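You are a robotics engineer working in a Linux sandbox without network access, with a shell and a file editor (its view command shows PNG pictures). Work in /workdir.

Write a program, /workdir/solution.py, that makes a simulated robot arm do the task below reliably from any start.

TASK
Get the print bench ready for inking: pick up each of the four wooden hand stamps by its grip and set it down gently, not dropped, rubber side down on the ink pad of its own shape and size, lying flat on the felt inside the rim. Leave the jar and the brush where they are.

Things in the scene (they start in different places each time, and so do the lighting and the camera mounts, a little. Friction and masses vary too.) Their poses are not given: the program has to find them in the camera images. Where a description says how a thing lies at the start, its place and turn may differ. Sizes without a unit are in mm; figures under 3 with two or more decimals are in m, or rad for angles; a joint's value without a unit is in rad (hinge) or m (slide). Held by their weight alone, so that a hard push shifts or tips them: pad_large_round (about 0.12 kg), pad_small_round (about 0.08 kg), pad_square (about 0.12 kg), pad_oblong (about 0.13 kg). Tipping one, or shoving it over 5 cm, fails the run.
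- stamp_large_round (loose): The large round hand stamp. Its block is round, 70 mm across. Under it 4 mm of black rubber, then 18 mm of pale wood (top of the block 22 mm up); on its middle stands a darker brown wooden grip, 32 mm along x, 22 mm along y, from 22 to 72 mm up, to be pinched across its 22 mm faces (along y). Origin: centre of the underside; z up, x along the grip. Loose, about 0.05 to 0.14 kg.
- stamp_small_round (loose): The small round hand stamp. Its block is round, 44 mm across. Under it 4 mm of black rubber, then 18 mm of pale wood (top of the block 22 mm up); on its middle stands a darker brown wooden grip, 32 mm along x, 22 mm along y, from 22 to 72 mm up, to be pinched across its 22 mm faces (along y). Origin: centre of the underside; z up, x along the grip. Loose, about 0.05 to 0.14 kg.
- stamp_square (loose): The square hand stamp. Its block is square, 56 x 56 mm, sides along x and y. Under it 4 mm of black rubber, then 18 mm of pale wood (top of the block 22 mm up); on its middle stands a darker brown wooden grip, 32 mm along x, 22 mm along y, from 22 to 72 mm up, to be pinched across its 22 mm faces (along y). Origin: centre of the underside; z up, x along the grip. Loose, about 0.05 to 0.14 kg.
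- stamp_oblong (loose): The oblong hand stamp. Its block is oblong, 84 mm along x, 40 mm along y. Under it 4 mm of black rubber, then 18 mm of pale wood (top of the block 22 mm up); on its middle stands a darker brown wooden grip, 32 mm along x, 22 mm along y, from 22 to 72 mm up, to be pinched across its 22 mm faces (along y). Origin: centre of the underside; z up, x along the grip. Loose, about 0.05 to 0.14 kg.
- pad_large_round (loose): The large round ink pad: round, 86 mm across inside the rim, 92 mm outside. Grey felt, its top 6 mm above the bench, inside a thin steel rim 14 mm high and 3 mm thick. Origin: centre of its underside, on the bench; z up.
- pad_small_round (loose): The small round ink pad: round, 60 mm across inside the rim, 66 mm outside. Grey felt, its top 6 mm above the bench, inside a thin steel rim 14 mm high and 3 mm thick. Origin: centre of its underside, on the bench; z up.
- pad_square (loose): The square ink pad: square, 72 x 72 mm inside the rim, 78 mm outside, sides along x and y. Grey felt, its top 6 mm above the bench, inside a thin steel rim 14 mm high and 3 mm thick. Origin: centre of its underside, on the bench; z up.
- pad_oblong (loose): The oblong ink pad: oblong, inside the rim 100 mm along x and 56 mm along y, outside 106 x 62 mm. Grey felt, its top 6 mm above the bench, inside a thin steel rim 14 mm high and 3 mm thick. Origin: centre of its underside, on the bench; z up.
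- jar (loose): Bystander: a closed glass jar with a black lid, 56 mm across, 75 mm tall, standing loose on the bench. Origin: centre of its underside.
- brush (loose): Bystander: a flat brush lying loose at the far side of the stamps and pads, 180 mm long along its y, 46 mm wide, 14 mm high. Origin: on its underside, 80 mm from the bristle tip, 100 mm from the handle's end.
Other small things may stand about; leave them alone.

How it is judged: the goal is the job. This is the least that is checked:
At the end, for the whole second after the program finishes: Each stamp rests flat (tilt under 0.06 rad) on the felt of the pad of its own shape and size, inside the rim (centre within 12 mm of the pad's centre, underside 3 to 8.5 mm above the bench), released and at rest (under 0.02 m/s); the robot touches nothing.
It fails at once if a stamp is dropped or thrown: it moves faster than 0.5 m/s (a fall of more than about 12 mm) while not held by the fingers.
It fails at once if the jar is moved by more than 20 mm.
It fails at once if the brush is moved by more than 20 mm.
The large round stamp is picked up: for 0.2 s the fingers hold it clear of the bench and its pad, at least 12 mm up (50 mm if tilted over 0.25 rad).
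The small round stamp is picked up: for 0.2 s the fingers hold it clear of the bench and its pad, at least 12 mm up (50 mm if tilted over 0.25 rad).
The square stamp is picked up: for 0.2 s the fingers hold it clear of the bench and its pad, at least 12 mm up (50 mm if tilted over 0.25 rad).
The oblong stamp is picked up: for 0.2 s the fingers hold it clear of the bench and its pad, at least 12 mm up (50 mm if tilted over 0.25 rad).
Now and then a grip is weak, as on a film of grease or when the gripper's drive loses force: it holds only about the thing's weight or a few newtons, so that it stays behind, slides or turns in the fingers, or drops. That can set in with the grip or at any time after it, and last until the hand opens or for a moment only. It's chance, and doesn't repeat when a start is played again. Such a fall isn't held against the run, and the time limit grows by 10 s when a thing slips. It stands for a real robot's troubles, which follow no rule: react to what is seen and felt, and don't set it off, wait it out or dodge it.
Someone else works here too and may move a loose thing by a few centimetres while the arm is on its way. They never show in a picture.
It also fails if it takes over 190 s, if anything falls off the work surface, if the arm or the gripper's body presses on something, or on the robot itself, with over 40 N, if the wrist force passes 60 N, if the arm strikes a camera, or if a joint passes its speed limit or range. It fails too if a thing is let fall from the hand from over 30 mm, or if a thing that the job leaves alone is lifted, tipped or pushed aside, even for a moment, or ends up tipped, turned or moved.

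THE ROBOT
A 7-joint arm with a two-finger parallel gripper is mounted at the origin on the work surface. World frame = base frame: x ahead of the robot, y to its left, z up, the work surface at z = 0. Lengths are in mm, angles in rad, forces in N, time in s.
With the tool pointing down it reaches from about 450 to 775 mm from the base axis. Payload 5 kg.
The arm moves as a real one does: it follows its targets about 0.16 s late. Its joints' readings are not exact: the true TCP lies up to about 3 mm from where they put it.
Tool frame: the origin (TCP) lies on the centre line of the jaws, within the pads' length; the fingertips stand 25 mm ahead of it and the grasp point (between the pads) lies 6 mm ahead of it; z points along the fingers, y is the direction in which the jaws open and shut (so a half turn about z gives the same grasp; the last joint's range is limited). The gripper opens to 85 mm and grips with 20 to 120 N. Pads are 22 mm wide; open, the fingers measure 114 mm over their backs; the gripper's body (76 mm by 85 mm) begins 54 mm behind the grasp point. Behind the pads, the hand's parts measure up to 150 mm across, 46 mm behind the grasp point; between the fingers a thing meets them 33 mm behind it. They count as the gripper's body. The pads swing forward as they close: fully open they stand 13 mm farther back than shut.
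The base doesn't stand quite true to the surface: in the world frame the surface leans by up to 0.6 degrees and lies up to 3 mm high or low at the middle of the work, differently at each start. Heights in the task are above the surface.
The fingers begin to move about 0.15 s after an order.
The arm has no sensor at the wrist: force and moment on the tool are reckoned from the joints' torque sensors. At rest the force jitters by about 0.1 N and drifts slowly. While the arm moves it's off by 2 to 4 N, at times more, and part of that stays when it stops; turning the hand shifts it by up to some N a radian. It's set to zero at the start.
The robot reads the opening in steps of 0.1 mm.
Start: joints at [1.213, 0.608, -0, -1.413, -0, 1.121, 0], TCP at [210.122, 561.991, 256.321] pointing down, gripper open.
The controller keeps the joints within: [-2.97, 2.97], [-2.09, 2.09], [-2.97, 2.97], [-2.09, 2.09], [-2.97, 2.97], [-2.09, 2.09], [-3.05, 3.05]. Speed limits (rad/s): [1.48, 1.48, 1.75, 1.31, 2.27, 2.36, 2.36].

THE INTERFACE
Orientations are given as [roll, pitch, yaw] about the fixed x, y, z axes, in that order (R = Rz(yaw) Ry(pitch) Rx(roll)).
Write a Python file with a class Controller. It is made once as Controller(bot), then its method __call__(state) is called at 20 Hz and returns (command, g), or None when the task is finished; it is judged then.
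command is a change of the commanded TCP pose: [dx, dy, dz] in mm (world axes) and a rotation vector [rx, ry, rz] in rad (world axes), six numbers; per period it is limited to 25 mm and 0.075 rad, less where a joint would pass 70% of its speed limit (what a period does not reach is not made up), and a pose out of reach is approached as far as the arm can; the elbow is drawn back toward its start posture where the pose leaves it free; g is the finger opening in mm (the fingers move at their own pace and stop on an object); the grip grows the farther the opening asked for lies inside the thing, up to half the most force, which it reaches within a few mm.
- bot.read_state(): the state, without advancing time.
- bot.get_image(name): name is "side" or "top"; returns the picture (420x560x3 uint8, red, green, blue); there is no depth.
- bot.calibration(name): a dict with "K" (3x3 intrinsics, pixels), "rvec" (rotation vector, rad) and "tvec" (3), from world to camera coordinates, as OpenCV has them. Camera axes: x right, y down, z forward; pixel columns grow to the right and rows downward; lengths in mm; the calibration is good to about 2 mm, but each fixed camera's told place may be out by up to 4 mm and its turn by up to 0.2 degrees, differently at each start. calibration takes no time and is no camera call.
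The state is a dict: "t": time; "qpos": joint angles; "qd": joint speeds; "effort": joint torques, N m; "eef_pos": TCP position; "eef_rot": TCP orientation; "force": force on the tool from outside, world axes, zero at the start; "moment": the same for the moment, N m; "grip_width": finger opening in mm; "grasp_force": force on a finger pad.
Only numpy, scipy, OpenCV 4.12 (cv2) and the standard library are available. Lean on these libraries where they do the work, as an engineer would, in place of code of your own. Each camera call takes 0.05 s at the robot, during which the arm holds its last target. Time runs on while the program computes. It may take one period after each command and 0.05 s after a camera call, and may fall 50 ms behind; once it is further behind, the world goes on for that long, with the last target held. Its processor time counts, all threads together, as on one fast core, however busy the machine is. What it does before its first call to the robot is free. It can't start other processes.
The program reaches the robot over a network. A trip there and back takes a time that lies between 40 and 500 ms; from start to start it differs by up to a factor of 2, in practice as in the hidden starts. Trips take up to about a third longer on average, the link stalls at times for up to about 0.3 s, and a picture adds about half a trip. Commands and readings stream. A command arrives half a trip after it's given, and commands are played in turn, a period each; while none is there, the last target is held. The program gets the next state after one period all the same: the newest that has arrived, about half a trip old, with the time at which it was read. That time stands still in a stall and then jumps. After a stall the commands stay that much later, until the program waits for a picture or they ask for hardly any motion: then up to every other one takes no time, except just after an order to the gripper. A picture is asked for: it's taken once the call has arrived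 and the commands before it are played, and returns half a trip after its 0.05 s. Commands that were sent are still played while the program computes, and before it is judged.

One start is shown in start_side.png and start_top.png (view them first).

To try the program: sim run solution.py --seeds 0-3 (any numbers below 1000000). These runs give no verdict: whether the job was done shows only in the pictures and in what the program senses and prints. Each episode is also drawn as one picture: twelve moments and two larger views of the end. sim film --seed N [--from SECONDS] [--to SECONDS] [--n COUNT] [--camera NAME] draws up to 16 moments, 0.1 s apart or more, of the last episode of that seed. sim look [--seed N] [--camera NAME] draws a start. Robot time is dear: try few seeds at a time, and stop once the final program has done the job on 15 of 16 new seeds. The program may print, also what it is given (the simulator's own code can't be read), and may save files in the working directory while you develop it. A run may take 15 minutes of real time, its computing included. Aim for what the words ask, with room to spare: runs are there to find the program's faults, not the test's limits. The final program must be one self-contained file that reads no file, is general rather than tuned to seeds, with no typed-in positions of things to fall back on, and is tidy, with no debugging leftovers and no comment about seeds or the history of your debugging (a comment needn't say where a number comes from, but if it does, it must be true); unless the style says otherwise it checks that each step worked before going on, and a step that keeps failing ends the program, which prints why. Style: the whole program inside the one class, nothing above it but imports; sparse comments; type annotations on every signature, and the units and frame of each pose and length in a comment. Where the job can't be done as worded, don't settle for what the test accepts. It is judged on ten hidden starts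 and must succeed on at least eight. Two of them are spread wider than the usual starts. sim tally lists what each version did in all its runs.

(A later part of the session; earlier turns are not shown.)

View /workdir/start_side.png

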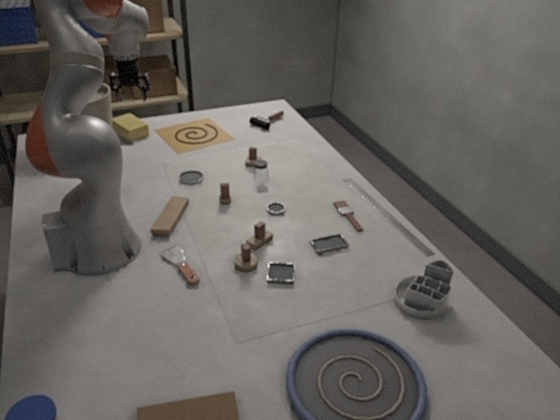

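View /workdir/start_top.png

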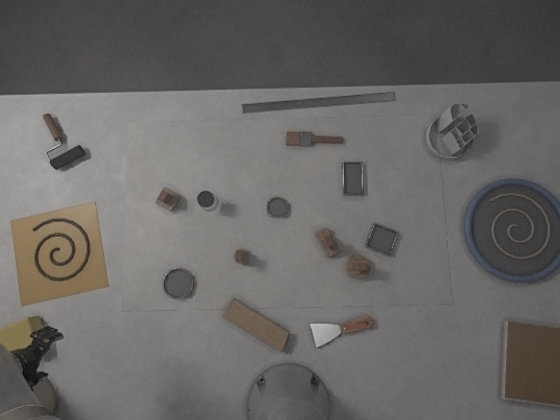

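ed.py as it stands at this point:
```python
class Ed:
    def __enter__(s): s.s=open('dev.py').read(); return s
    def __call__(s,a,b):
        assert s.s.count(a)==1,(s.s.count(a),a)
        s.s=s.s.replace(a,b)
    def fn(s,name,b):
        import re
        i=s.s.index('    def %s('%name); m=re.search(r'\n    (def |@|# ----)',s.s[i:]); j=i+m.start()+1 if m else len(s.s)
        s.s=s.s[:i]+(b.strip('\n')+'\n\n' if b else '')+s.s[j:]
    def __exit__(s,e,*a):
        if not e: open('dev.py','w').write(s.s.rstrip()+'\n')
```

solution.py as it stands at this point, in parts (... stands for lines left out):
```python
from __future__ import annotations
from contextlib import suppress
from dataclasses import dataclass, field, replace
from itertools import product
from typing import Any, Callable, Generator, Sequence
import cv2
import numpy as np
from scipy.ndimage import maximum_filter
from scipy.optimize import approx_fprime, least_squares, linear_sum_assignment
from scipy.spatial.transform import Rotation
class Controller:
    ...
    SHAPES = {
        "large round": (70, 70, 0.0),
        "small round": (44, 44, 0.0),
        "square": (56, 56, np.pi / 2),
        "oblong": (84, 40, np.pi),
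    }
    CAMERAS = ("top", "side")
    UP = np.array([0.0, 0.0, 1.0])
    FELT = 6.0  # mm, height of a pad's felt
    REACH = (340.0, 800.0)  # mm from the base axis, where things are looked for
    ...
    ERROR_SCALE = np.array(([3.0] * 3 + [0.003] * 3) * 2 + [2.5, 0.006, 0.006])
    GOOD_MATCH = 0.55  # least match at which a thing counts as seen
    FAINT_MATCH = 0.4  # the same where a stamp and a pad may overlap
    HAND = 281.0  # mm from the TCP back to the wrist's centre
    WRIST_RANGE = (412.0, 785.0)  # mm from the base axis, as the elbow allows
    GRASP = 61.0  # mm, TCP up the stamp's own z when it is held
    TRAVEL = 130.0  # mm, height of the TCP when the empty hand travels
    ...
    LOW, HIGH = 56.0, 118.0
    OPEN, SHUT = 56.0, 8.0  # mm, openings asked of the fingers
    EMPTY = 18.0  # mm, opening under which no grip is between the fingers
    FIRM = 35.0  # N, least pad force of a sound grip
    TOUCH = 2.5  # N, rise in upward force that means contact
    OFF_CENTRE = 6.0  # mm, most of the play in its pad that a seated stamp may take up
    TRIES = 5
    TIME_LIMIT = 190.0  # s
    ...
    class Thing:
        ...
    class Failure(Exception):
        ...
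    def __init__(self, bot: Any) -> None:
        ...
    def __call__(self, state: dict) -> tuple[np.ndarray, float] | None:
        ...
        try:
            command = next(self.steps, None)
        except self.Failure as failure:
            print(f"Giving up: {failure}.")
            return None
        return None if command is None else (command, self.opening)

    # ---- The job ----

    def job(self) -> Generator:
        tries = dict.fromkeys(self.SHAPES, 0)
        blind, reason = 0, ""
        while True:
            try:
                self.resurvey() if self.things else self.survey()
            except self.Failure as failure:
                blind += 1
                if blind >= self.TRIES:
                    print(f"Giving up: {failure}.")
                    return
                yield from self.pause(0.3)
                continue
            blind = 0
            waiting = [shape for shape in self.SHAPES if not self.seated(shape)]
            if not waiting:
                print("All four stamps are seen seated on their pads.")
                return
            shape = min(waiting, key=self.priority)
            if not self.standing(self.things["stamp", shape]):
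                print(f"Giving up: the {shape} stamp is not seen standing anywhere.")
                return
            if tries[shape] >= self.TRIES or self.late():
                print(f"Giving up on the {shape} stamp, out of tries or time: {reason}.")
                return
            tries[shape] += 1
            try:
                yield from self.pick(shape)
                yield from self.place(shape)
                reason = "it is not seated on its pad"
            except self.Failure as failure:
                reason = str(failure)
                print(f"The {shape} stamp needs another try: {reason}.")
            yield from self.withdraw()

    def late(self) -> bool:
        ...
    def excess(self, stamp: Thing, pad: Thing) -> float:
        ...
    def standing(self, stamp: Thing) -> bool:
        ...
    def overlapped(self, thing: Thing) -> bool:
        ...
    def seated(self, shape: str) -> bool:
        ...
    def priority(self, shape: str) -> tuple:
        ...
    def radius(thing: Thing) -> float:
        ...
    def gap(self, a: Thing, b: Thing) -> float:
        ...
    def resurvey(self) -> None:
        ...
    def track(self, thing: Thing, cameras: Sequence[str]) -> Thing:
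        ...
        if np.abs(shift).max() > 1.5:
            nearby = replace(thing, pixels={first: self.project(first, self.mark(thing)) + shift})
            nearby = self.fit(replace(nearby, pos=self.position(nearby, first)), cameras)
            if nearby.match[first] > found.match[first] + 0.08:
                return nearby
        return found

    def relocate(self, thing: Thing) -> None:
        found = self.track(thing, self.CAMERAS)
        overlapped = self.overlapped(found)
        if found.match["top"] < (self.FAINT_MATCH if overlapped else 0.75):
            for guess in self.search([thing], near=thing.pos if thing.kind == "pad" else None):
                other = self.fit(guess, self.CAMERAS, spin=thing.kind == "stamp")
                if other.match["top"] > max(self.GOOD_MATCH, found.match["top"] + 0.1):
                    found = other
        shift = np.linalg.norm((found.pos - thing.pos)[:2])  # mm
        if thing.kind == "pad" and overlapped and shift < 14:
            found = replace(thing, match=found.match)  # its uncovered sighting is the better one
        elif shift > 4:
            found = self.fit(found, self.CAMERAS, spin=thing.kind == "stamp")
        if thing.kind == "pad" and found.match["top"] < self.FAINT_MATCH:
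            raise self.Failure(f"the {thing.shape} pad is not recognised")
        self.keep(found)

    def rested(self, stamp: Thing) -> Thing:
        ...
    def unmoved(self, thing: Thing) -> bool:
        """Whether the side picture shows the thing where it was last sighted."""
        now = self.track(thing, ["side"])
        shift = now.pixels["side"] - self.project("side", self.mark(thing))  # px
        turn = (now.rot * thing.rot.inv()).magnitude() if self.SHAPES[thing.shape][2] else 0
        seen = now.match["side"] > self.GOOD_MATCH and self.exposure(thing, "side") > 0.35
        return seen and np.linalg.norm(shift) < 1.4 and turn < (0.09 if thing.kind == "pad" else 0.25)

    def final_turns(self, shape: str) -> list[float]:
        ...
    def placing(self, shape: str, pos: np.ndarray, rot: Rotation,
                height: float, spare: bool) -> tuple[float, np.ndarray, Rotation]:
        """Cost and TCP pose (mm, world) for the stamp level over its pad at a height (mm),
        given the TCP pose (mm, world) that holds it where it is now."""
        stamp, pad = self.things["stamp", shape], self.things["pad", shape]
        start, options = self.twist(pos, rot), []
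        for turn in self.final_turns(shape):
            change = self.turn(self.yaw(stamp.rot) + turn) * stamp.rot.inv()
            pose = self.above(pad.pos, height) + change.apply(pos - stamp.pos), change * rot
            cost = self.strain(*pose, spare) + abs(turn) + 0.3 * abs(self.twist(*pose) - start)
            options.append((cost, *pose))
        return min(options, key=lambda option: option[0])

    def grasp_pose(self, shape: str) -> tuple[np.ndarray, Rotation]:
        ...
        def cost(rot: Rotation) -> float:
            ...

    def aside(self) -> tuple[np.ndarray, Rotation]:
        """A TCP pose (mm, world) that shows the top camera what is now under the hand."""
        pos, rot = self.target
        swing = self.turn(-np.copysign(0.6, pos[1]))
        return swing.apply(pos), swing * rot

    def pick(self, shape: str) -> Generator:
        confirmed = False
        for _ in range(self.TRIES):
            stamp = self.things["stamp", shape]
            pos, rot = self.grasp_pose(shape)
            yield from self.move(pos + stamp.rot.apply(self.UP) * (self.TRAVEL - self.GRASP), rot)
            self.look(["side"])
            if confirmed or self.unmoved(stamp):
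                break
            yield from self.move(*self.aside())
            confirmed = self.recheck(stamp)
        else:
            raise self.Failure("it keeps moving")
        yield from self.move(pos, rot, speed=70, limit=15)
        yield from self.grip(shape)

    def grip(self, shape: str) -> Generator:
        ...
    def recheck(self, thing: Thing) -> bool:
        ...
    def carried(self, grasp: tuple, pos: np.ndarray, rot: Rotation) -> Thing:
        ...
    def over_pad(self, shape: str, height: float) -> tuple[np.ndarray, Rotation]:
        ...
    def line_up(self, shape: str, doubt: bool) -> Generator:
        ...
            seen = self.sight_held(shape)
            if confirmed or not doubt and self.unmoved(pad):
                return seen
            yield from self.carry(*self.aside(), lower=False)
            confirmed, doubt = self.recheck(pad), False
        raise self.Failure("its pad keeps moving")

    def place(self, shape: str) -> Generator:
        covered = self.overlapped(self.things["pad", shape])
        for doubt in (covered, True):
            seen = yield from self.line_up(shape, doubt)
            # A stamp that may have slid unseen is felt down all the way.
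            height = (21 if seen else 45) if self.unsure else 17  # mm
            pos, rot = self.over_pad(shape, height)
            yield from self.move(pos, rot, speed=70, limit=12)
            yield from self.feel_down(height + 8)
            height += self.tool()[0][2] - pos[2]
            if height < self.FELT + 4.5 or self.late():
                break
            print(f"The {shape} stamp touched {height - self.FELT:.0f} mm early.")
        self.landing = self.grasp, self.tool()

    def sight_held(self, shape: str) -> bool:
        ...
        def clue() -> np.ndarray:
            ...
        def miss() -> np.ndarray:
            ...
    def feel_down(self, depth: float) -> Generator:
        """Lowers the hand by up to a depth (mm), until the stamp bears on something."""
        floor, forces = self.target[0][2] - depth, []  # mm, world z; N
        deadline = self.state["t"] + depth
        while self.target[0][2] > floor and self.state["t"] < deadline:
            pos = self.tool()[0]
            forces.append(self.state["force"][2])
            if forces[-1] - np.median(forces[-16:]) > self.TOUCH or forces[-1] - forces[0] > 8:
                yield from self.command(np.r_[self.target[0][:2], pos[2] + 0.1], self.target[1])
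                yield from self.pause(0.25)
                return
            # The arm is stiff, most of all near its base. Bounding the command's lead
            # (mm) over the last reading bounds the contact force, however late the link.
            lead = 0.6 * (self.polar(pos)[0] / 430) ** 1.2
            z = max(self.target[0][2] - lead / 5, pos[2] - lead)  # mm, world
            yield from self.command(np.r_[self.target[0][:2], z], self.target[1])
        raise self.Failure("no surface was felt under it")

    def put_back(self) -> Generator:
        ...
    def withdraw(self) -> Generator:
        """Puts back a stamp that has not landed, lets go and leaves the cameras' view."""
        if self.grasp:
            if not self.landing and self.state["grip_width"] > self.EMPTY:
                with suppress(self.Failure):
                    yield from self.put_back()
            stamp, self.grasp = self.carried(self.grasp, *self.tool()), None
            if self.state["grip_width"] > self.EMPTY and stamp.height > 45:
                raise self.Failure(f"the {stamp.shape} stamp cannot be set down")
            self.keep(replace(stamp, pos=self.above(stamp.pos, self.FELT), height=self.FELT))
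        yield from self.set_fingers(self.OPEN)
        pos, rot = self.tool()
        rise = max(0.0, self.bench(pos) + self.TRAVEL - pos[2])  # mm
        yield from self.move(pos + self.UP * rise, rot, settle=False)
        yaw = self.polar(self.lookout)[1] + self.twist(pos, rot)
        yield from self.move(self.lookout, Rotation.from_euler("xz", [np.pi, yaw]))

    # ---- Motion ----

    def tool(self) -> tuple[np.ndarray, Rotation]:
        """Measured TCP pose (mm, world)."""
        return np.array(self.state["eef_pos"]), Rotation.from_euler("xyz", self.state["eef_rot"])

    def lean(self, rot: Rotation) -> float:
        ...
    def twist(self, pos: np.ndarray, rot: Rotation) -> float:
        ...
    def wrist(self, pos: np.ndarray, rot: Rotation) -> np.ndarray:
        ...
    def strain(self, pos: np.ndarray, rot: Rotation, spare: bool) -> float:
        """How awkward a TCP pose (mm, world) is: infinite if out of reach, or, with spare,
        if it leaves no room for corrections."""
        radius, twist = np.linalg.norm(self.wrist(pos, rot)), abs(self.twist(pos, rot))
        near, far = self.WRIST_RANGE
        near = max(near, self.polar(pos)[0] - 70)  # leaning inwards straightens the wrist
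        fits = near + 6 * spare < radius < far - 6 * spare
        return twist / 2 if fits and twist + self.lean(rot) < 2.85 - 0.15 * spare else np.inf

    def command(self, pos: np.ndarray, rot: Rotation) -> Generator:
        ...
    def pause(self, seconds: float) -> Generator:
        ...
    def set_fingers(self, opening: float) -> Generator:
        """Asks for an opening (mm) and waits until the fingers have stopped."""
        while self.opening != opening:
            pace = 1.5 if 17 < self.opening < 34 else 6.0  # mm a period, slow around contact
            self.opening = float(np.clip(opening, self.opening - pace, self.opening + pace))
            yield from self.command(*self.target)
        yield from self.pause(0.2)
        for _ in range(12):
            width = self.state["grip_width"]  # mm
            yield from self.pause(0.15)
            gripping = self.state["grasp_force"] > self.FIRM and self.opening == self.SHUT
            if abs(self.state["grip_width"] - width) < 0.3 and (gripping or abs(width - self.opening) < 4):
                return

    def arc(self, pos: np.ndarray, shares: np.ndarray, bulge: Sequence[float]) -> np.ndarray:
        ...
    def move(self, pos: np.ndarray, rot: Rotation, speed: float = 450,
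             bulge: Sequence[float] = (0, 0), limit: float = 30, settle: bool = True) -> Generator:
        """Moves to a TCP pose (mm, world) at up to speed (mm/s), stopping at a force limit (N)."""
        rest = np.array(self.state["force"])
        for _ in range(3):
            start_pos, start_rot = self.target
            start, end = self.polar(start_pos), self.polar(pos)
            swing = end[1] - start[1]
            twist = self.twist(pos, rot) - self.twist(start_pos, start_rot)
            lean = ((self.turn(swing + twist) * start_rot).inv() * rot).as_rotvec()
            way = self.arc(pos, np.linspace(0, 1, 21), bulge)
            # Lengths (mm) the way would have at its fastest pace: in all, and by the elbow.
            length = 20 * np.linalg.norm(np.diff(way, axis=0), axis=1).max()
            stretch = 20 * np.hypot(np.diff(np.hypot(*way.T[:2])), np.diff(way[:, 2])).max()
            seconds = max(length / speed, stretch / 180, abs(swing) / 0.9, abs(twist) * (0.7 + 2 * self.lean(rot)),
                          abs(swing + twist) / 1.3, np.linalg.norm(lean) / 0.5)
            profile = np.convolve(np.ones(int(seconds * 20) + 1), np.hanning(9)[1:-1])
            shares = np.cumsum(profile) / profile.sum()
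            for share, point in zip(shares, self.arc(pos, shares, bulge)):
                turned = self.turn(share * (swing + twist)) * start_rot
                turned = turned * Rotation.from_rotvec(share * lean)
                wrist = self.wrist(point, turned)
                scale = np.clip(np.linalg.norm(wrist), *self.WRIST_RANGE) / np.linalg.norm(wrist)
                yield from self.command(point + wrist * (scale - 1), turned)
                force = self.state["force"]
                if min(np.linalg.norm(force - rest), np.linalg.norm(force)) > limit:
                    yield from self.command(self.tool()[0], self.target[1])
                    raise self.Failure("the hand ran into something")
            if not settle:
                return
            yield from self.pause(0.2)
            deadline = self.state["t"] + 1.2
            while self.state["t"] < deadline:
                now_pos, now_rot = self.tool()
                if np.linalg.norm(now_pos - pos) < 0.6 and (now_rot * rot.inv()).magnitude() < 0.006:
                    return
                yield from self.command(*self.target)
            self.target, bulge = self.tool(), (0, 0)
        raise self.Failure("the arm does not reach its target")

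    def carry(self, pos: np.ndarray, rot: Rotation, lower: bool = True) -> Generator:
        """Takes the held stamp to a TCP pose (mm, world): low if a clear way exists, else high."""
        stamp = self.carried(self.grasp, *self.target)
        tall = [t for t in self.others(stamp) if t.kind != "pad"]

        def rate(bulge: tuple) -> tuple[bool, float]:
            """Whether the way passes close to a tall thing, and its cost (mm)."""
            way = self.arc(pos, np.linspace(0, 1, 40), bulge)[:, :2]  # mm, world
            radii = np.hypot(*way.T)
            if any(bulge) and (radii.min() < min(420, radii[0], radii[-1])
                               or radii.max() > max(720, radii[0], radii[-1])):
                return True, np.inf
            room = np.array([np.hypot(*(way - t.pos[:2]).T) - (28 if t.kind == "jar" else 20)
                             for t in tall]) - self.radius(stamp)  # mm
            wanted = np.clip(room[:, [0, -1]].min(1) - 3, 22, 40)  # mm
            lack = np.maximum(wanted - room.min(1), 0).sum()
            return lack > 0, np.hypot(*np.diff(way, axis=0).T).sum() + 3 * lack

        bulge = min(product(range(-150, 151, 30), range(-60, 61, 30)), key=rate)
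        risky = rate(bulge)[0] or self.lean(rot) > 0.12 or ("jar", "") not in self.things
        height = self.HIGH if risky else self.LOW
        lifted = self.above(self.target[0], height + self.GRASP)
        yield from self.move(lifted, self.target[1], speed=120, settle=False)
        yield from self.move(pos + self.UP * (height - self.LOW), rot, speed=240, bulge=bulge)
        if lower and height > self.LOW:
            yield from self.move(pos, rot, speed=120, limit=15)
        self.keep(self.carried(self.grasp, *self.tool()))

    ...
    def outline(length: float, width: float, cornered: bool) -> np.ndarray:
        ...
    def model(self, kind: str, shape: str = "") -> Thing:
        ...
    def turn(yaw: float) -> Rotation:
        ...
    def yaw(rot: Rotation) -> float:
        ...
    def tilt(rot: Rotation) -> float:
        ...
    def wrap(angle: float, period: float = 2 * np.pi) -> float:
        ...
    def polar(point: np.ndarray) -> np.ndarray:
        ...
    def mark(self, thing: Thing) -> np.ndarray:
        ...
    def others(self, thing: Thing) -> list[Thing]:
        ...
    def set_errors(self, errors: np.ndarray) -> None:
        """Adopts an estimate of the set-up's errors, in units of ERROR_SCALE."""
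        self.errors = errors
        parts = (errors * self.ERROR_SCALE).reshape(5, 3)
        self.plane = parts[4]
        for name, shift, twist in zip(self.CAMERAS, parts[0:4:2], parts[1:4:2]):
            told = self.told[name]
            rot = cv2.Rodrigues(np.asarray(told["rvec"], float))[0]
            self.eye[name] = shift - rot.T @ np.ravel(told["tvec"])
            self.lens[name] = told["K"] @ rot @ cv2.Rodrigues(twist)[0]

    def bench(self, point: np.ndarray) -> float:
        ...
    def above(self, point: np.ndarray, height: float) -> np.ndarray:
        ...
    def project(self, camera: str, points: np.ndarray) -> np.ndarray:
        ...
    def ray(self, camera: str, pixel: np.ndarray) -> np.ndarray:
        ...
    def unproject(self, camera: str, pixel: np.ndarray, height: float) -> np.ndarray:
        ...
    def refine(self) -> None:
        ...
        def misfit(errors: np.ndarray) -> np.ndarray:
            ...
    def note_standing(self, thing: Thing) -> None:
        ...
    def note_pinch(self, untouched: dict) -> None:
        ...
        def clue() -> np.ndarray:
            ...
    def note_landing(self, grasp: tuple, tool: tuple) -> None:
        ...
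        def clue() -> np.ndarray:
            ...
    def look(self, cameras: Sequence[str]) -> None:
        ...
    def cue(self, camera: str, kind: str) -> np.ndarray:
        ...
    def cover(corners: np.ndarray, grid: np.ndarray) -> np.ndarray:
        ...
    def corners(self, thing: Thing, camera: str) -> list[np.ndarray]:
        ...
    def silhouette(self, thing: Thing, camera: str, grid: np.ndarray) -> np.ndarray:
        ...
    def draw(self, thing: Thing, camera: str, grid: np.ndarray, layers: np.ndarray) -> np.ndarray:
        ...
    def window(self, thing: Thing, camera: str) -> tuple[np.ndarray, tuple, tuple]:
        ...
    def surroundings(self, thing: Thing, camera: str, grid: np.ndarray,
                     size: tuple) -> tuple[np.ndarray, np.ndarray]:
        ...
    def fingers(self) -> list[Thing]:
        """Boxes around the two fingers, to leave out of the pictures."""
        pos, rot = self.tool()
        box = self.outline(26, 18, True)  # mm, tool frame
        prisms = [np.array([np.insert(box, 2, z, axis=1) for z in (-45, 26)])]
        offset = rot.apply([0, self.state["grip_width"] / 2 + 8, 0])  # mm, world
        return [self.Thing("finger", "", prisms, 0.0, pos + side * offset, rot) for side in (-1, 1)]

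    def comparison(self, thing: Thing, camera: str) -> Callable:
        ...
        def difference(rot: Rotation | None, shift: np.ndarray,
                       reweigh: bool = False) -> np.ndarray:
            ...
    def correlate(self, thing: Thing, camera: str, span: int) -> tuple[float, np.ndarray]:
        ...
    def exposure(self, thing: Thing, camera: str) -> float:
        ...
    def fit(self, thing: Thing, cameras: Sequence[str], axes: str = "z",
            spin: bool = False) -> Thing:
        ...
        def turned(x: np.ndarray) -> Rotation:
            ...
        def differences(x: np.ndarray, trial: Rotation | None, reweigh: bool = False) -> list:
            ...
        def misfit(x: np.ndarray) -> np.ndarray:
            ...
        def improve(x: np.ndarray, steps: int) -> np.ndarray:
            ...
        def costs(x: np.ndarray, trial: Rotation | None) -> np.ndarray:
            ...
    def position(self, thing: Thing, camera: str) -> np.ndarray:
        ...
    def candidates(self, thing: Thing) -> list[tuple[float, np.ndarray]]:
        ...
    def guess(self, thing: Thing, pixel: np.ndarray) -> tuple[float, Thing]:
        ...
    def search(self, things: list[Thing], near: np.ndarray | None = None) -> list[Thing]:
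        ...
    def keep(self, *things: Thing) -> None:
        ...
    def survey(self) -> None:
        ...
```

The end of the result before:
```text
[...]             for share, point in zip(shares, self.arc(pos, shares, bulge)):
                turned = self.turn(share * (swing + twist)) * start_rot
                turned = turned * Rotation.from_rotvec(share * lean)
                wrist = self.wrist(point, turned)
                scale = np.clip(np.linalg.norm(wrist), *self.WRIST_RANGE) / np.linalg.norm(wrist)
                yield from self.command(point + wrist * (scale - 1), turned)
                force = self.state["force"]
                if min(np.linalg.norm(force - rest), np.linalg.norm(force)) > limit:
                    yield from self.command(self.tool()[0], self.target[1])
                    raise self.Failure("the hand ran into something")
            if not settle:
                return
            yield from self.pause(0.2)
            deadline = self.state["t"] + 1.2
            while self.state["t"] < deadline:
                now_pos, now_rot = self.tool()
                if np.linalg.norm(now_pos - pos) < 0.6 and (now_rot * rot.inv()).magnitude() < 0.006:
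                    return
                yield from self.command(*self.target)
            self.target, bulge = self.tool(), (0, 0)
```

```bash
cd /workdir; python3 - <<'E'
from ed import Ed
import re
with Ed() as r:
    r('''        return seen and np.linalg.norm(shift) < 1.4 and turn < (0.09 if thing.kind == "pad" else 0.25)
''','''        turned = turn > (0.09 if thing.kind == "pad" else 0.25)
        return seen and np.linalg.norm(shift) < 1.4 and not turned
''')
    r('''            if abs(self.state["grip_width"] - width) < 0.3 and (gripping or abs(width - self.opening) < 4):
''','''            still = abs(self.state["grip_width"] - width) < 0.3
            if still and (gripping or abs(width - opening) < 4):
''')
    r('self.state["grasp_force"] > self.FIRM and self.opening == self.SHUT','self.state["grasp_force"] > 1 and opening == self.SHUT')
    r('''            if still and (gripping or abs(width - opening) < 4):
                return
''','''            if still and (gripping or abs(width - opening) < 4):
                return
        if opening == self.OPEN:
            raise self.Failure("the fingers do not open")
''')
    r('''abs(swing) / 0.9, abs(twist) * (0.7 + 2 * self.lean(rot)),
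''','''abs(swing) / 0.9,
                          abs(twist) * (0.7 + 2 * self.lean(rot)),
''')
    r('''                if np.linalg.norm(now_pos - pos) < 0.6 and (now_rot * rot.inv()).magnitude() < 0.006:
''','''                aligned = (now_rot * rot.inv()).magnitude() < 0.006
                if aligned and np.linalg.norm(now_pos - pos) < 0.6:
''')
    r('''            confirmed = self.recheck(stamp)
''','''            confirmed = self.recheck(stamp)
            if not self.standing(self.things["stamp", shape]):
                raise self.Failure("it is no longer seen")
''')
    r('''        raise self.Failure("no surface was felt under it")
''','''        # In a weak grip the stamp lands unfelt, sliding up between the fingers.
        if self.state["grasp_force"] > self.FIRM:
            raise self.Failure("no surface was felt under it")
''')
    r("if height < self.FELT + 4.5 or self.late():",'if height < self.FELT + 4.5 or self.state["grasp_force"] < self.FIRM or self.late():')
    r('mm early.")','mm early, perhaps on the rim.")')
    r('''            print(f"The {shape} stamp touched {height - self.FELT:.0f} mm early, perhaps on the rim.")''','''            print(f"The {shape} stamp touched {height - self.FELT:.0f} mm above the felt.")''')
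    r('''    def place(self, shape: str) -> Generator:
''','''    def place(self, shape: str) -> Generator:
        """Lands the held stamp on its pad, aiming again if it meets the rim."""
''')
    r('''    def pick(self, shape: str) -> Generator:
''','''    def pick(self, shape: str) -> Generator:
        """Hovers over the stamp, makes sure it is still there, and grips it."""
''')
    r('''    def relocate(self, thing: Thing) -> None:
''','''    def relocate(self, thing: Thing) -> None:
        """Updates the thing's pose, searching farther afield if it is not where it was."""
''')
    i=r.s.index("        blind, reason = 0"); j=r.s.index("            waiting = [")
    r.s=r.s[:i]+'''        reason = "it is not seated on its pad"
        self.say("id %d" % abs(self.told["top"]["tvec"][0] * 1000))  #DBG
        while True:
            yield from self.observe()
'''+r.s[j:]
    r('''                print("All four stamps are seen seated on their pads.")
''','''                worst = max(self.excess(self.things["stamp", s], self.things["pad", s])
                            for s in self.SHAPES)  # mm
                print(f"All four stamps are seated, using at most {worst:.1f} of 8 mm of play.")
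''')
    r('''                print(f"Giving up: the {shape} stamp is not seen standing anywhere.")
                return
''','''                raise self.Failure(f"the {shape} stamp is not seen standing anywhere")
''')
    r('''                print(f"Giving up on the {shape} stamp, out of tries or time: {reason}.")
                return
''','''                raise self.Failure(f"out of tries or time for the {shape} stamp; {reasons[shape]}")
''')
    r('''                reason = "it is not seated on its pad"
''','')
    r('        reason = "it is not seated on its pad"\n','        reasons = dict.fromkeys(self.SHAPES, "it is not seated on its pad")\n')
    r("reason = str(failure)","reasons[shape] = str(failure)"); r("another try: {reason}","another try: {failure}")
    r('''    def late(''','''    def observe(self) -> Generator:
        for remaining in reversed(range(self.TRIES)):
            try:
                return self.resurvey() if self.things else self.survey()
            except self.Failure:
                if not remaining:
                    raise
            yield from self.pause(0.3)

    def late(''')
    r('''        """Cost and TCP pose (mm, world) for the stamp level over its pad at a height (mm),
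        given the TCP pose (mm, world) that holds it where it is now."""''','''        """Cost and TCP pose (mm, world) for the stamp level over its pad at a height (mm).

        The given TCP pose (mm, world) is the one that holds the stamp where it is now.
        """''')
    r('''        """How awkward a TCP pose (mm, world) is: infinite if out of reach, or, with spare,
        if it leaves no room for corrections."""''','''        """How awkward a TCP pose (mm, world) is; infinite if it is out of reach.

        With spare, it must also leave room for later corrections.
        """''')
    r("self.above(self.target[0], height + self.GRASP)\n","self.above(self.target[0], height + self.GRASP)  # mm, world\n")
    r("way = self.arc(pos, np.linspace(0, 1, 21), bulge)\n","way = self.arc(pos, np.linspace(0, 1, 21), bulge)  # mm, world\n")
    r("self.plane = parts[4]\n","self.plane = parts[4]  # the bench: z (mm, world) at mid-reach, and two slopes\n")
    r('''        pos, rot = self.tool()
        rise''','''        pos, rot = self.tool()  # mm, world
        rise''')
    # regroup
    i=r.s.index("    # ---- The job ----");j=r.s.index("    # ---- Motion ----")
    body=r.s[i:j].split('\n',2)[2]
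    parts={re.search(r'def (\w+)',p).group(1):p for p in re.findall(r'(?:    @staticmethod\n)?    def .*?\n\n(?=    def |    @|\Z)',body,re.S)}
    groups={"The job":"job late pick grip place line_up sight_held feel_down put_back withdraw","Keeping track of things":"observe resurvey recheck relocate track rested unmoved standing seated excess overlapped gap radius","Planning":"priority grasp_pose over_pad placing final_turns carried aside"}
    assert sum(map(len,parts.values()))==len(body)
    new=''.join(f"    # ---- {g} ----\n\n"+''.join(parts.pop(n) for n in ns.split()) for g,ns in groups.items());assert not parts,parts.keys()
    r.s=r.s[:i]+new+r.s[j:]
E
cat > mk.sh <<'E'
grep -v '#DBG' dev.py | cat -s | python3 -c "
import sys;s=sys.stdin.read().replace('Rotation\n\nclass','Rotation\n\n\nclass');open('solution.py','w').write(s)"; python3 -m pyflakes solution.py; awk 'length>100' solution.py; wc -l solution.py
E
sh mk.sh; sim run solution.py --seeds 100-107 | grep -v printed
```

```text
1027 solution.py
seed 100: ran (95.29 s, 3.92 s of it while the program computed)
  peaks (forces smoothed over 0.04 s; joint_speed as a share of its limit): {'wrist_N': 17.67, 'joint_speed': 0.55}
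    Poor grip on the small round stamp: 22.0 mm, 3 N.
    All four stamps are seated, using at most 2.8 of 8 mm of play.
seed 101: ran (93.03 s, 3.92 s of it while the program computed)
  peaks (forces smoothed over 0.04 s; joint_speed as a share of its limit): {'wrist_N': 19.99, 'joint_speed': 0.58}
    All four stamps are seated, using at most 3.9 of 8 mm of play.
seed 102: ran (97.81 s, 4.37 s of it while the program computed)
  peaks (forces smoothed over 0.04 s; joint_speed as a share of its limit): {'wrist_N': 19.64, 'joint_speed': 0.53}; upsets: ['stamp_large_round was moved 26 mm at 3.0 s']
    All four stamps are seated, using at most 2.1 of 8 mm of play.
seed 103: ran (89.51 s, 4.08 s of it while the program computed)
  peaks (forces smoothed over 0.04 s; joint_speed as a share of its limit): {'wrist_N': 18.89, 'joint_speed': 0.49}; upsets: ['stamp_large_round was moved 18 mm at 2.5 s']
    All four stamps are seated, using at most 2.4 of 8 mm of play.
seed 104: ran (92.55 s, 4.17 s of it while the program computed)
  peaks (forces smoothed over 0.04 s; joint_speed as a share of its limit): {'wrist_N': 20.65, 'joint_speed': 0.54}
    All four stamps are seated, using at most 1.9 of 8 mm of play.
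seed 105: ran (103.03 s, 4.23 s of it while the program computed)
  peaks (forces smoothed over 0.04 s; joint_speed as a share of its limit): {'wrist_N': 19.74, 'joint_speed': 0.47}; upsets: ['stamp_large_round was moved 29 mm at 26.9 s']
    Poor grip on the oblong stamp: 21.9 mm, 4 N.
    All four stamps are seated, using at most 1.6 of 8 mm of play.
seed 106: ran (97.82 s, 4.06 s of it while the program computed)
  peaks (forces smoothed over 0.04 s; joint_speed as a share of its limit): {'wrist_N': 16.64, 'joint_speed': 0.5}
    Poor grip on the small round stamp: 26.8 mm, 52 N.
    Poor grip on the small round stamp: 24.5 mm, 54 N.
    All four stamps are seated, using at most 5.7 of 8 mm of play.
seed 107: ran (97.72 s, 3.99 s of it while the program computed)
  peaks (forces smoothed over 0.04 s; joint_speed as a share of its limit): {'wrist_N': 14.81, 'joint_speed': 0.58}
    Poor grip on the oblong stamp: 21.9 mm, 6 N.
    All four stamps are seated, using at most 4.2 of 8 mm of play.
seed 100 drawn, picture: /workdir/pics/film_52_100.png
seed 101 drawn, picture: /workdir/pics/film_52_101.png
seed 102 drawn, picture: /workdir/pics/film_52_102.png
seed 103 drawn, picture: /workdir/pics/film_52_103.png
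seed 104 drawn, picture: /workdir/pics/film_52_104.png
seed 105 drawn, picture: /workdir/pics/film_52_105.png
seed 106 drawn, picture: /workdir/pics/film_52_106.png
seed 107 drawn, picture: /workdir/pics/film_52_107.png
8 run
```

```bash
cd /workdir; sim run solution.py --seeds 108-115 | grep -v -e printed -e drawn; cat > m.py <<'E'
import cv2,glob,numpy as np,os
for name,box in(('a',(770,1010,110,490)),('b',(810,1050,700,1080))):
    T=[]
    for s in range(100,116):
        im=cv2.imread(max(glob.glob(f'pics/film_*_{s}.png'),key=os.path.getmtime))[box[0]:box[1],box[2]:box[3]]
        im=cv2.convertScaleAbs(cv2.resize(im,None,fx=1.3,fy=1.3,interpolation=cv2.INTER_CUBIC),alpha=1.3);cv2.putText(im,str(s),(5,20),0,.7,(0,0,255),2);T.append(im)
    cv2.imwrite(name+'.png',np.vstack([np.hstack(T[i:i+4]) for i in range(0,16,4)]))
E
python3 m.py
```

View /workdir/a.png

View /workdir/b.png

```text
seed 108: ran (100.7 s, 4.44 s of it while the program computed)
  peaks (forces smoothed over 0.04 s; joint_speed as a share of its limit): {'wrist_N': 20.44, 'joint_speed': 0.53}; upsets: ['stamp_large_round was moved 27 mm at 26.0 s']
    Poor grip on the oblong stamp: 21.9 mm, 6 N.
    All four stamps are seated, using at most 2.2 of 8 mm of play.
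seed 109: ran (91.56 s, 3.97 s of it while the program computed)
  peaks (forces smoothed over 0.04 s; joint_speed as a share of its limit): {'wrist_N': 13.48, 'joint_speed': 0.5}
    All four stamps are seated, using at most 1.9 of 8 mm of play.
seed 110: ran (92.11 s, 4.12 s of it while the program computed)
  peaks (forces smoothed over 0.04 s; joint_speed as a share of its limit): {'wrist_N': 20.77, 'joint_speed': 0.48}
    Poor grip on the large round stamp: 21.9 mm, 8 N.
    All four stamps are seated, using at most 1.8 of 8 mm of play.
seed 111: ran (92.63 s, 4.27 s of it while the program computed)
  peaks (forces smoothed over 0.04 s; joint_speed as a share of its limit): {'wrist_N': 15.74, 'joint_speed': 0.57}
    Poor grip on the small round stamp: 21.9 mm, 9 N.
    All four stamps are seated, using at most 1.9 of 8 mm of play.
seed 112: ran (110.62 s, 4.28 s of it while the program computed)
  peaks (forces smoothed over 0.04 s; joint_speed as a share of its limit): {'wrist_N': 18.55, 'joint_speed': 0.51}
    The square stamp touched 6 mm above the felt.
    All four stamps are seated, using at most 4.5 of 8 mm of play.
seed 113: ran (100.67 s, 3.93 s of it while the program computed)
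  peaks (forces smoothed over 0.04 s; joint_speed as a share of its limit): {'wrist_N': 20.4, 'joint_speed': 0.49}
    All four stamps are seated, using at most 2.1 of 8 mm of play.
seed 114: ran (119.28 s, 4.08 s of it while the program computed)
  peaks (forces smoothed over 0.04 s; joint_speed as a share of its limit): {'wrist_N': 24.31, 'joint_speed': 0.46}
    Poor grip on the large round stamp: 22.0 mm, 2 N.
    Poor grip on the large round stamp: 21.9 mm, 8 N.
    All four stamps are seated, using at most 1.8 of 8 mm of play.
seed 115: ran (94.0 s, 3.98 s of it while the program computed)
  peaks (forces smoothed over 0.04 s; joint_speed as a share of its limit): {'wrist_N': 20.9, 'joint_speed': 0.51}
    All four stamps are seated, using at most 2.3 of 8 mm of play.
8 run
```

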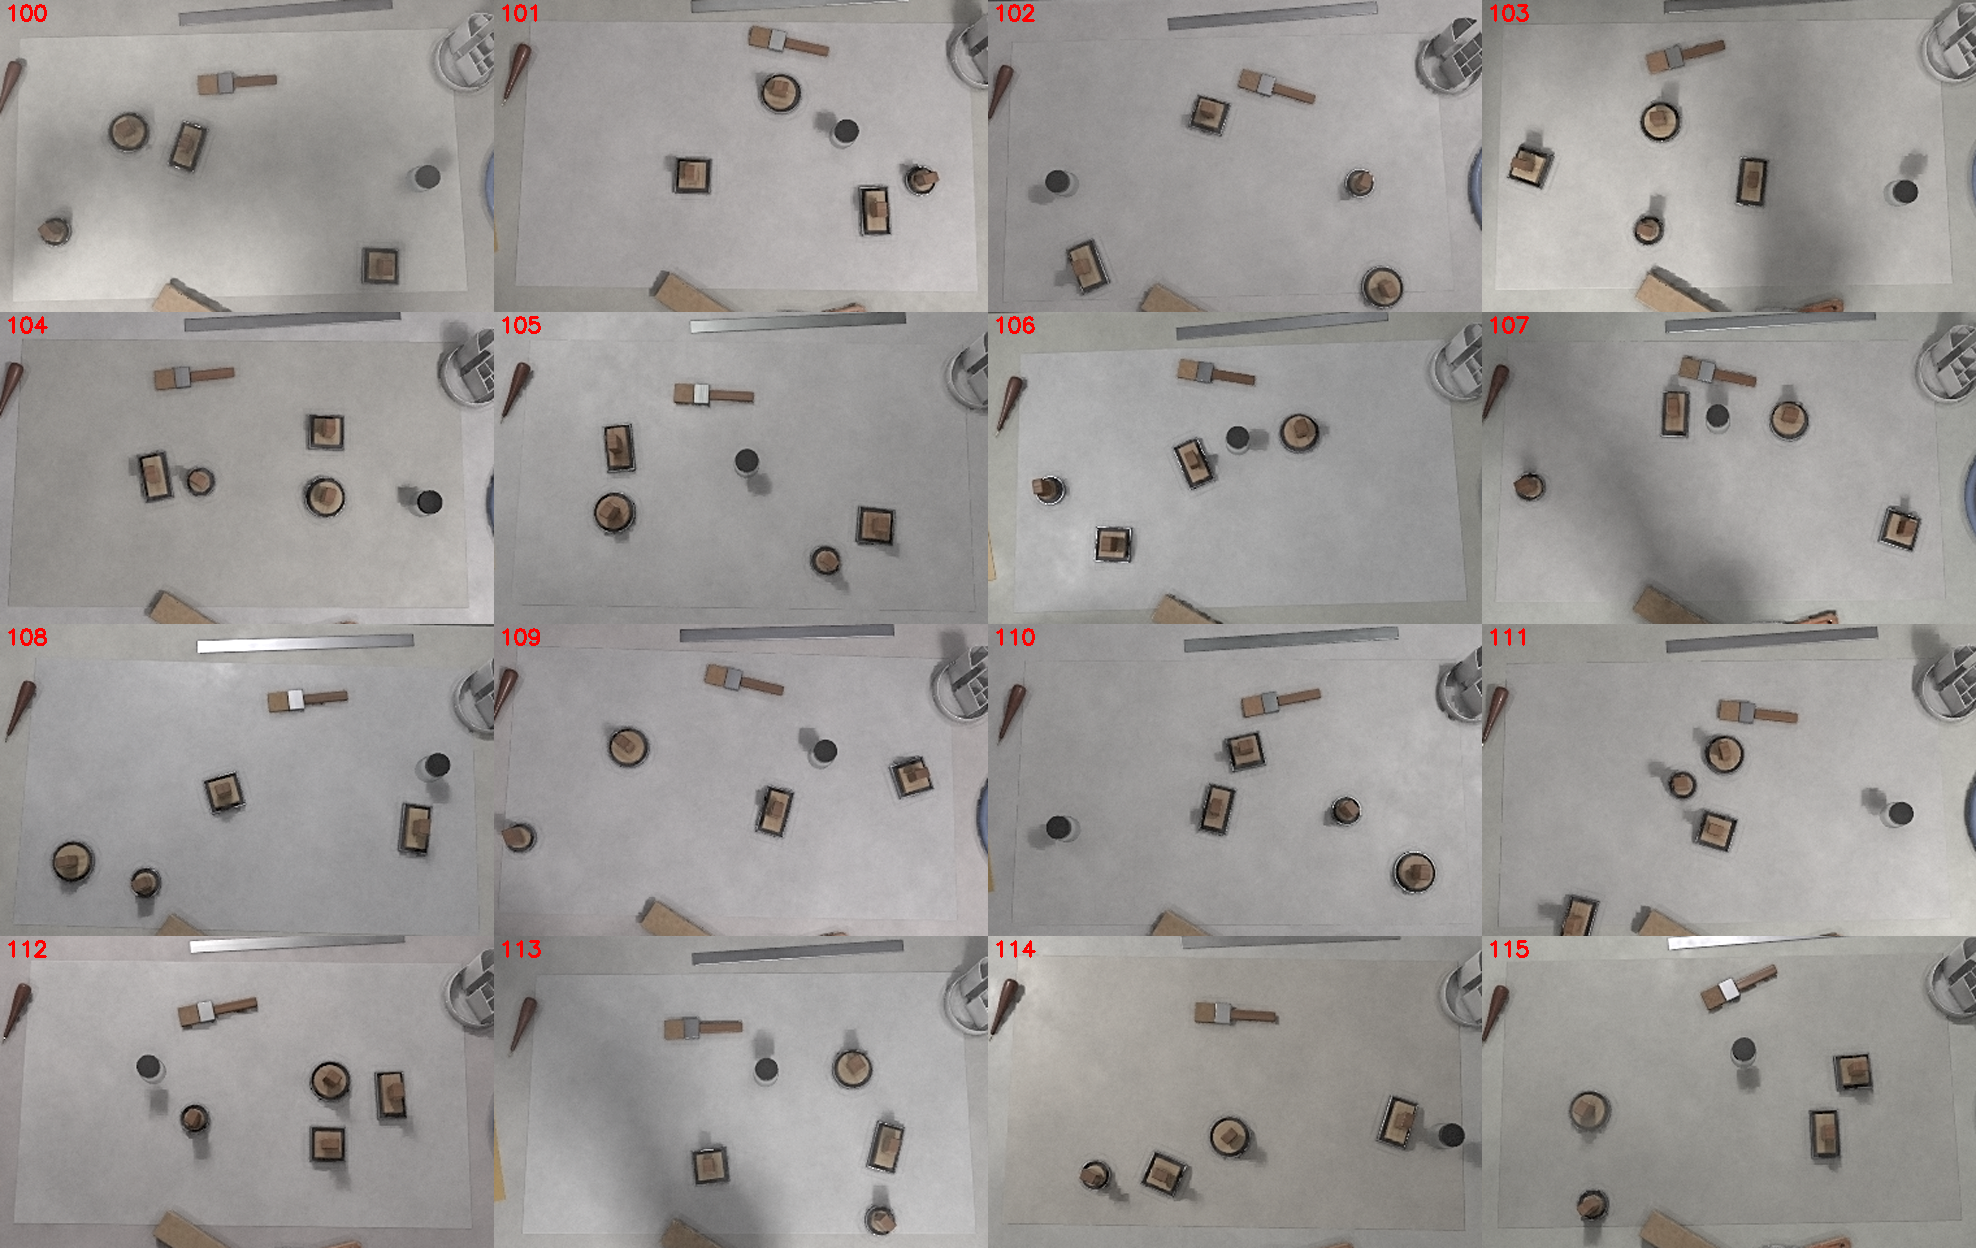

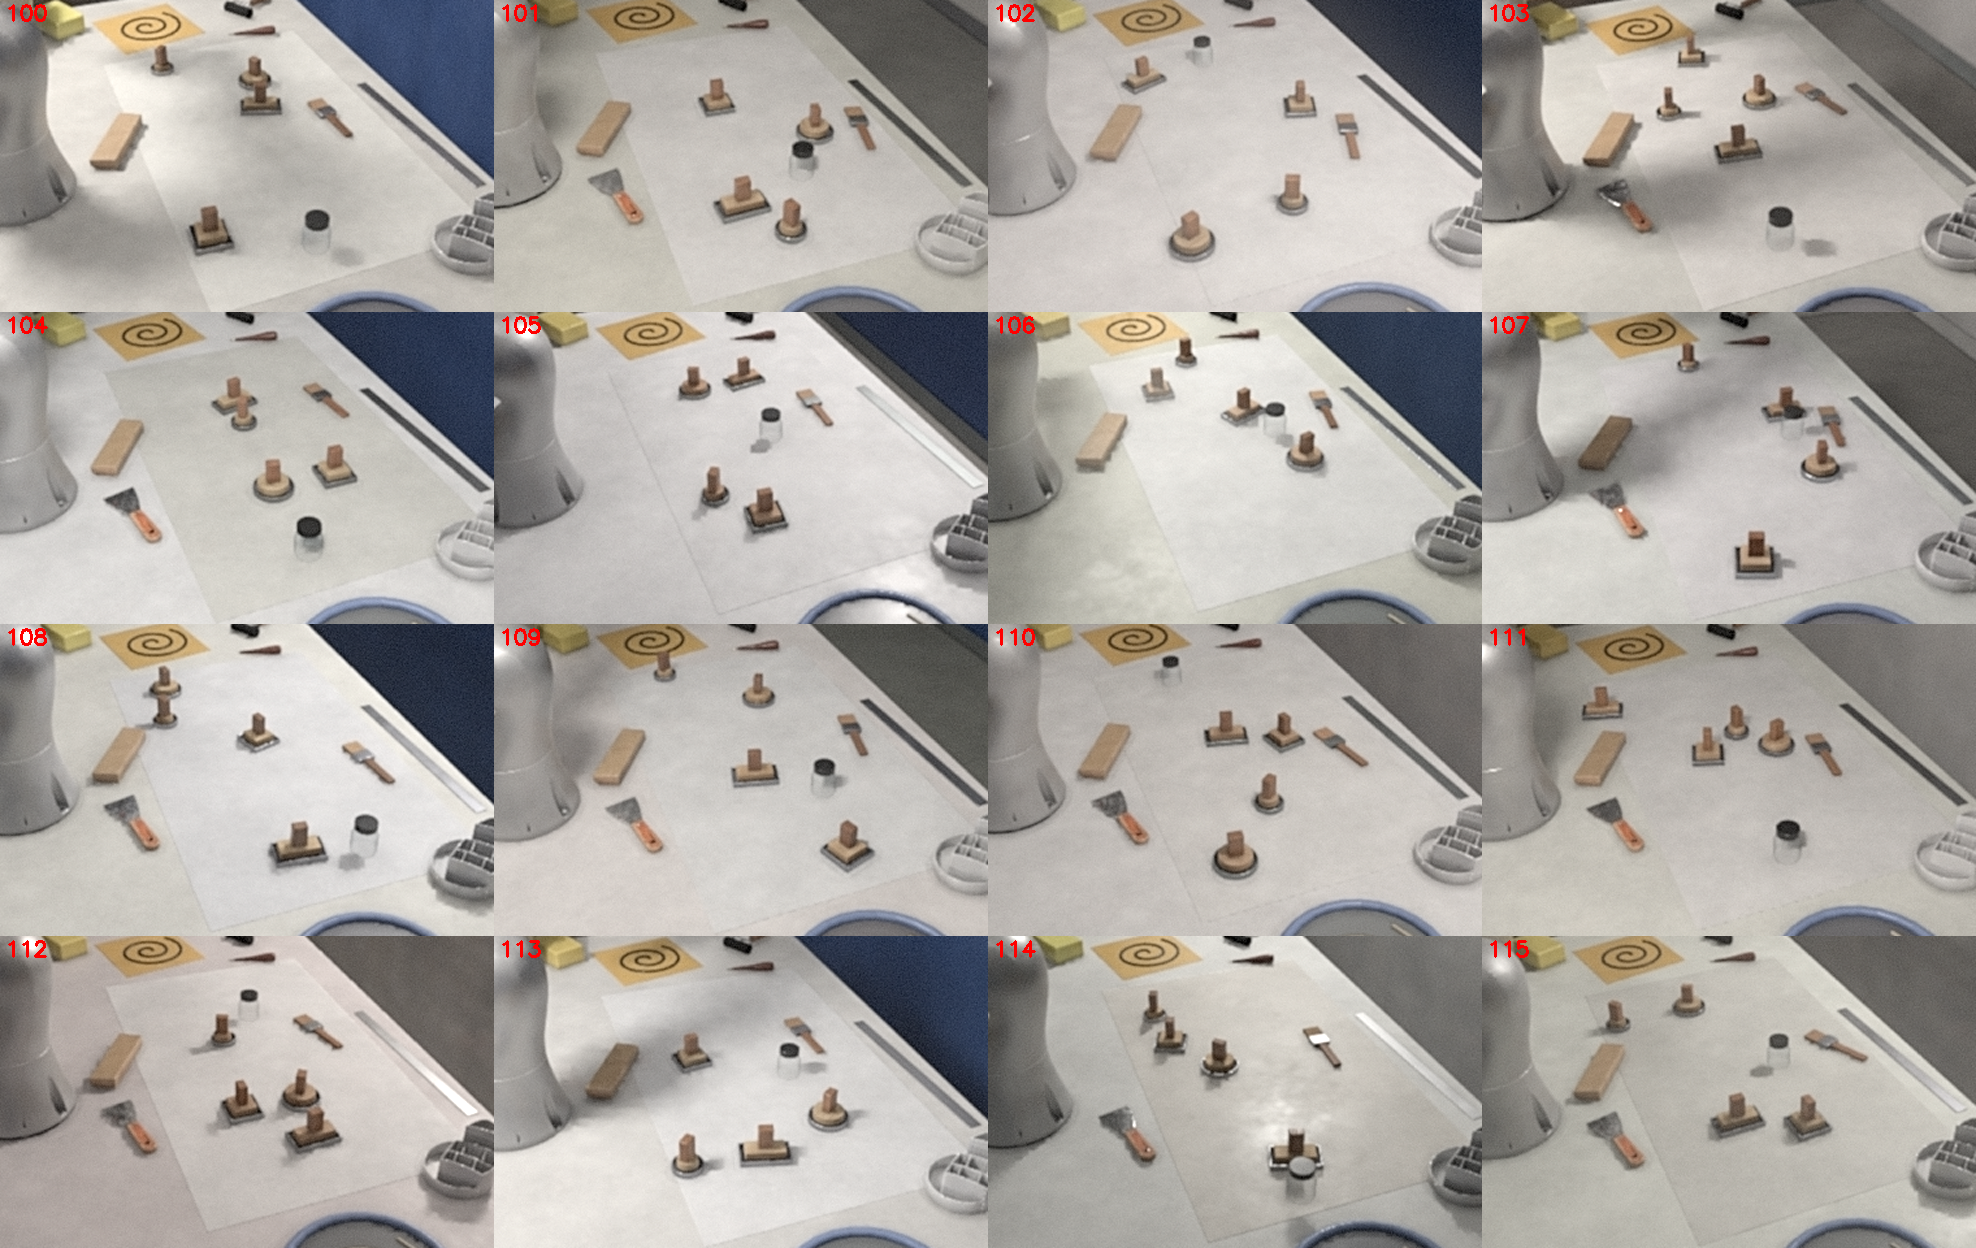

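```bash
cd /workdir; python3 - <<'E'
import ast
t=ast.parse(open('solution.py').read())
print({type(n).__name__ for n in t.body})
print('unannotated',[f.name for f in ast.walk(t) if isinstance(f,ast.FunctionDef) and (f.returns is None or any(a.annotation is None and a.arg!='self' for a in f.args.args))])
E
grep -n -i -E 'DBG|seed|pickle|open\(|\.say|\.log\b|self\.P' solution.py; sim tally | tail -30; mkdir -p scratch; mv a.png b.png *.txt *.sh t?.py v.py vmod.py m.py lg.py inj.py off.py ed.py grab.py dev.py data scratch/; ls
```

```text
{'ClassDef', 'ImportFrom', 'Import'}
unannotated []
109:            shape = min(waiting, key=self.priority)
116:                yield from self.pick(shape)
117:                yield from self.place(shape)
218:            expected = self.project("side", self.mark(self.carried(grasp, *tool)))
247:                yield from self.pause(0.25)
251:            lead = 0.6 * (self.polar(pos)[0] / 430) ** 1.2
270:                    yield from self.put_back()
279:        yaw = self.polar(self.lookout)[1] + self.twist(pos, rot)
291:            yield from self.pause(0.3)
338:            nearby = replace(thing, pixels={first: self.project(first, self.mark(thing)) + shift})
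339:            nearby = self.fit(replace(nearby, pos=self.position(nearby, first)), cameras)
348:        flat.pos = self.position(flat, "top")
357:                self.position(t, "top") - self.position(t, "side")))
362:        return replace(flat, pos=self.position(flat, "top"))
367:        shift = now.pixels["side"] - self.project("side", self.mark(thing))  # px
420:            return here if np.isinf(here) else here + self.placing(shape, pos, rot, 0, True)[0]
431:        cost, pos, rot = self.placing(shape, *self.tool(), height, spare=False)
462:        origin = grasp_rot.inv().apply(self.position(stamp, "top") - grasp_pos) * [1, 0, 1]
485:        return self.wrap(self.yaw(rot) - self.polar(pos)[1])
498:        near = max(near, self.polar(pos)[0] - 70)  # leaning inwards straightens the wrist
523:        yield from self.pause(0.2)
526:            yield from self.pause(0.15)
536:        start = self.polar(self.target[0])
537:        radius, bearing, z = (start + shares[:, None] * (self.polar(pos) - start)).T
547:            start, end = self.polar(start_pos), self.polar(pos)
572:            yield from self.pause(0.2)
671:        self.plane = parts[4]  # the bench: z (mm, world) at mid-reach, and two slopes
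680:        return self.plane @ [1.0, point[0] - sum(self.REACH) / 2, point[1]]
698:        return eye + ray * (self.bench(eye) + height - eye[2]) / (ray[2] - self.plane[1:] @ ray[:2])
709:                thing.pos = self.position(thing, "top")
715:            lambda: (self.project("side", self.unproject("top", top, height)) - side) / 0.35)
726:            ends = np.array([self.position(grasp[0], "top"), self.carried(grasp, *grasp[1:]).pos])
727:            return (np.diff(self.project("side", ends), axis=0)[0] - shift) / 0.25
738:            return (self.carried(grasp, *tool).pos - self.position(stamp, "top")) / 1.2
785:        return [self.project(camera, prism @ matrix.T + thing.pos) for prism in thing.prisms]
824:            if np.abs(self.project(camera, self.mark(other)) - middle).max() > max(size) / 2 + 22:
940:        found.pixels = {camera: self.project(camera, self.mark(found)) + shift
942:        found.pos = self.position(found, cameras[0])
955:        places = [self.polar(self.unproject("top", p[::-1], thing.mark)) for p in peaks]
968:        best.pixels = {"top": self.project("top", self.mark(best)) + shift}
969:        best.pos = self.position(best, "top")
972:        pixel = tuple(self.project("side", summit))
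982:        taken = [self.project("top", self.mark(t)) for key, t in self.things.items()
995:        pairs = zip(*linear_sum_assignment(np.log(1.1 - scores)))
1008:            stamp.pixels["side"] = self.project("side", self.mark(stamp)) + shift
versions 1-3: 19 runs
version 4, dev.py: 1 runs, on seeds 1; peak wrist force 29 N, highest fall 0 mm, largest shift of a thing to be left alone 0 mm
version 5, dev.py: 3 runs, on seeds 0-2; peak wrist force 14 N, highest fall 0 mm, largest shift of a thing to be left alone 0 mm
version 6, dev.py: 1 runs, on seeds 0; peak wrist force 23 N, highest fall 0 mm, largest shift of a thing to be left alone 0 mm
version 7, dev.py: 6 runs, on seeds 2-7; peak wrist force 20 N, highest fall 0 mm, largest shift of a thing to be left alone 0 mm
version 8, dev.py: 3 runs, on seeds 2-4; peak wrist force 60 N, highest fall 0 mm, largest shift of a thing to be left alone 0 mm
version 9, inj.py: 1 runs, on seeds 4; peak wrist force 19 N, highest fall 0 mm, largest shift of a thing to be left alone 0 mm
version 10, dev.py: 6 runs, on seeds 20-25; peak wrist force 21 N, highest fall 0 mm, largest shift of a thing to be left alone 0 mm
version 11, dev.py: 1 runs, on seeds 24; peak wrist force 0 N, highest fall 0 mm, largest shift of a thing to be left alone 0 mm
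version 12, inj.py: 1 runs, on seeds 24; peak wrist force 0 N, highest fall 0 mm, largest shift of a thing to be left alone 0 mm
version 13, dev.py: 1 runs, on seeds 24; peak wrist force 16 N, highest fall 0 mm, largest shift of a thing to be left alone 0 mm
version 14, inj.py: 1 runs, on seeds 24; peak wrist force 18 N, highest fall 0 mm, largest shift of a thing to be left alone 0 mm
version 15, solution.py as it stands: 16 runs, on seeds 100-115; peak wrist force 24 N, highest fall 0 mm, largest shift of a thing to be left alone 0 mm
pics
scratch
solution.py
start_side.png
start_top.png
```

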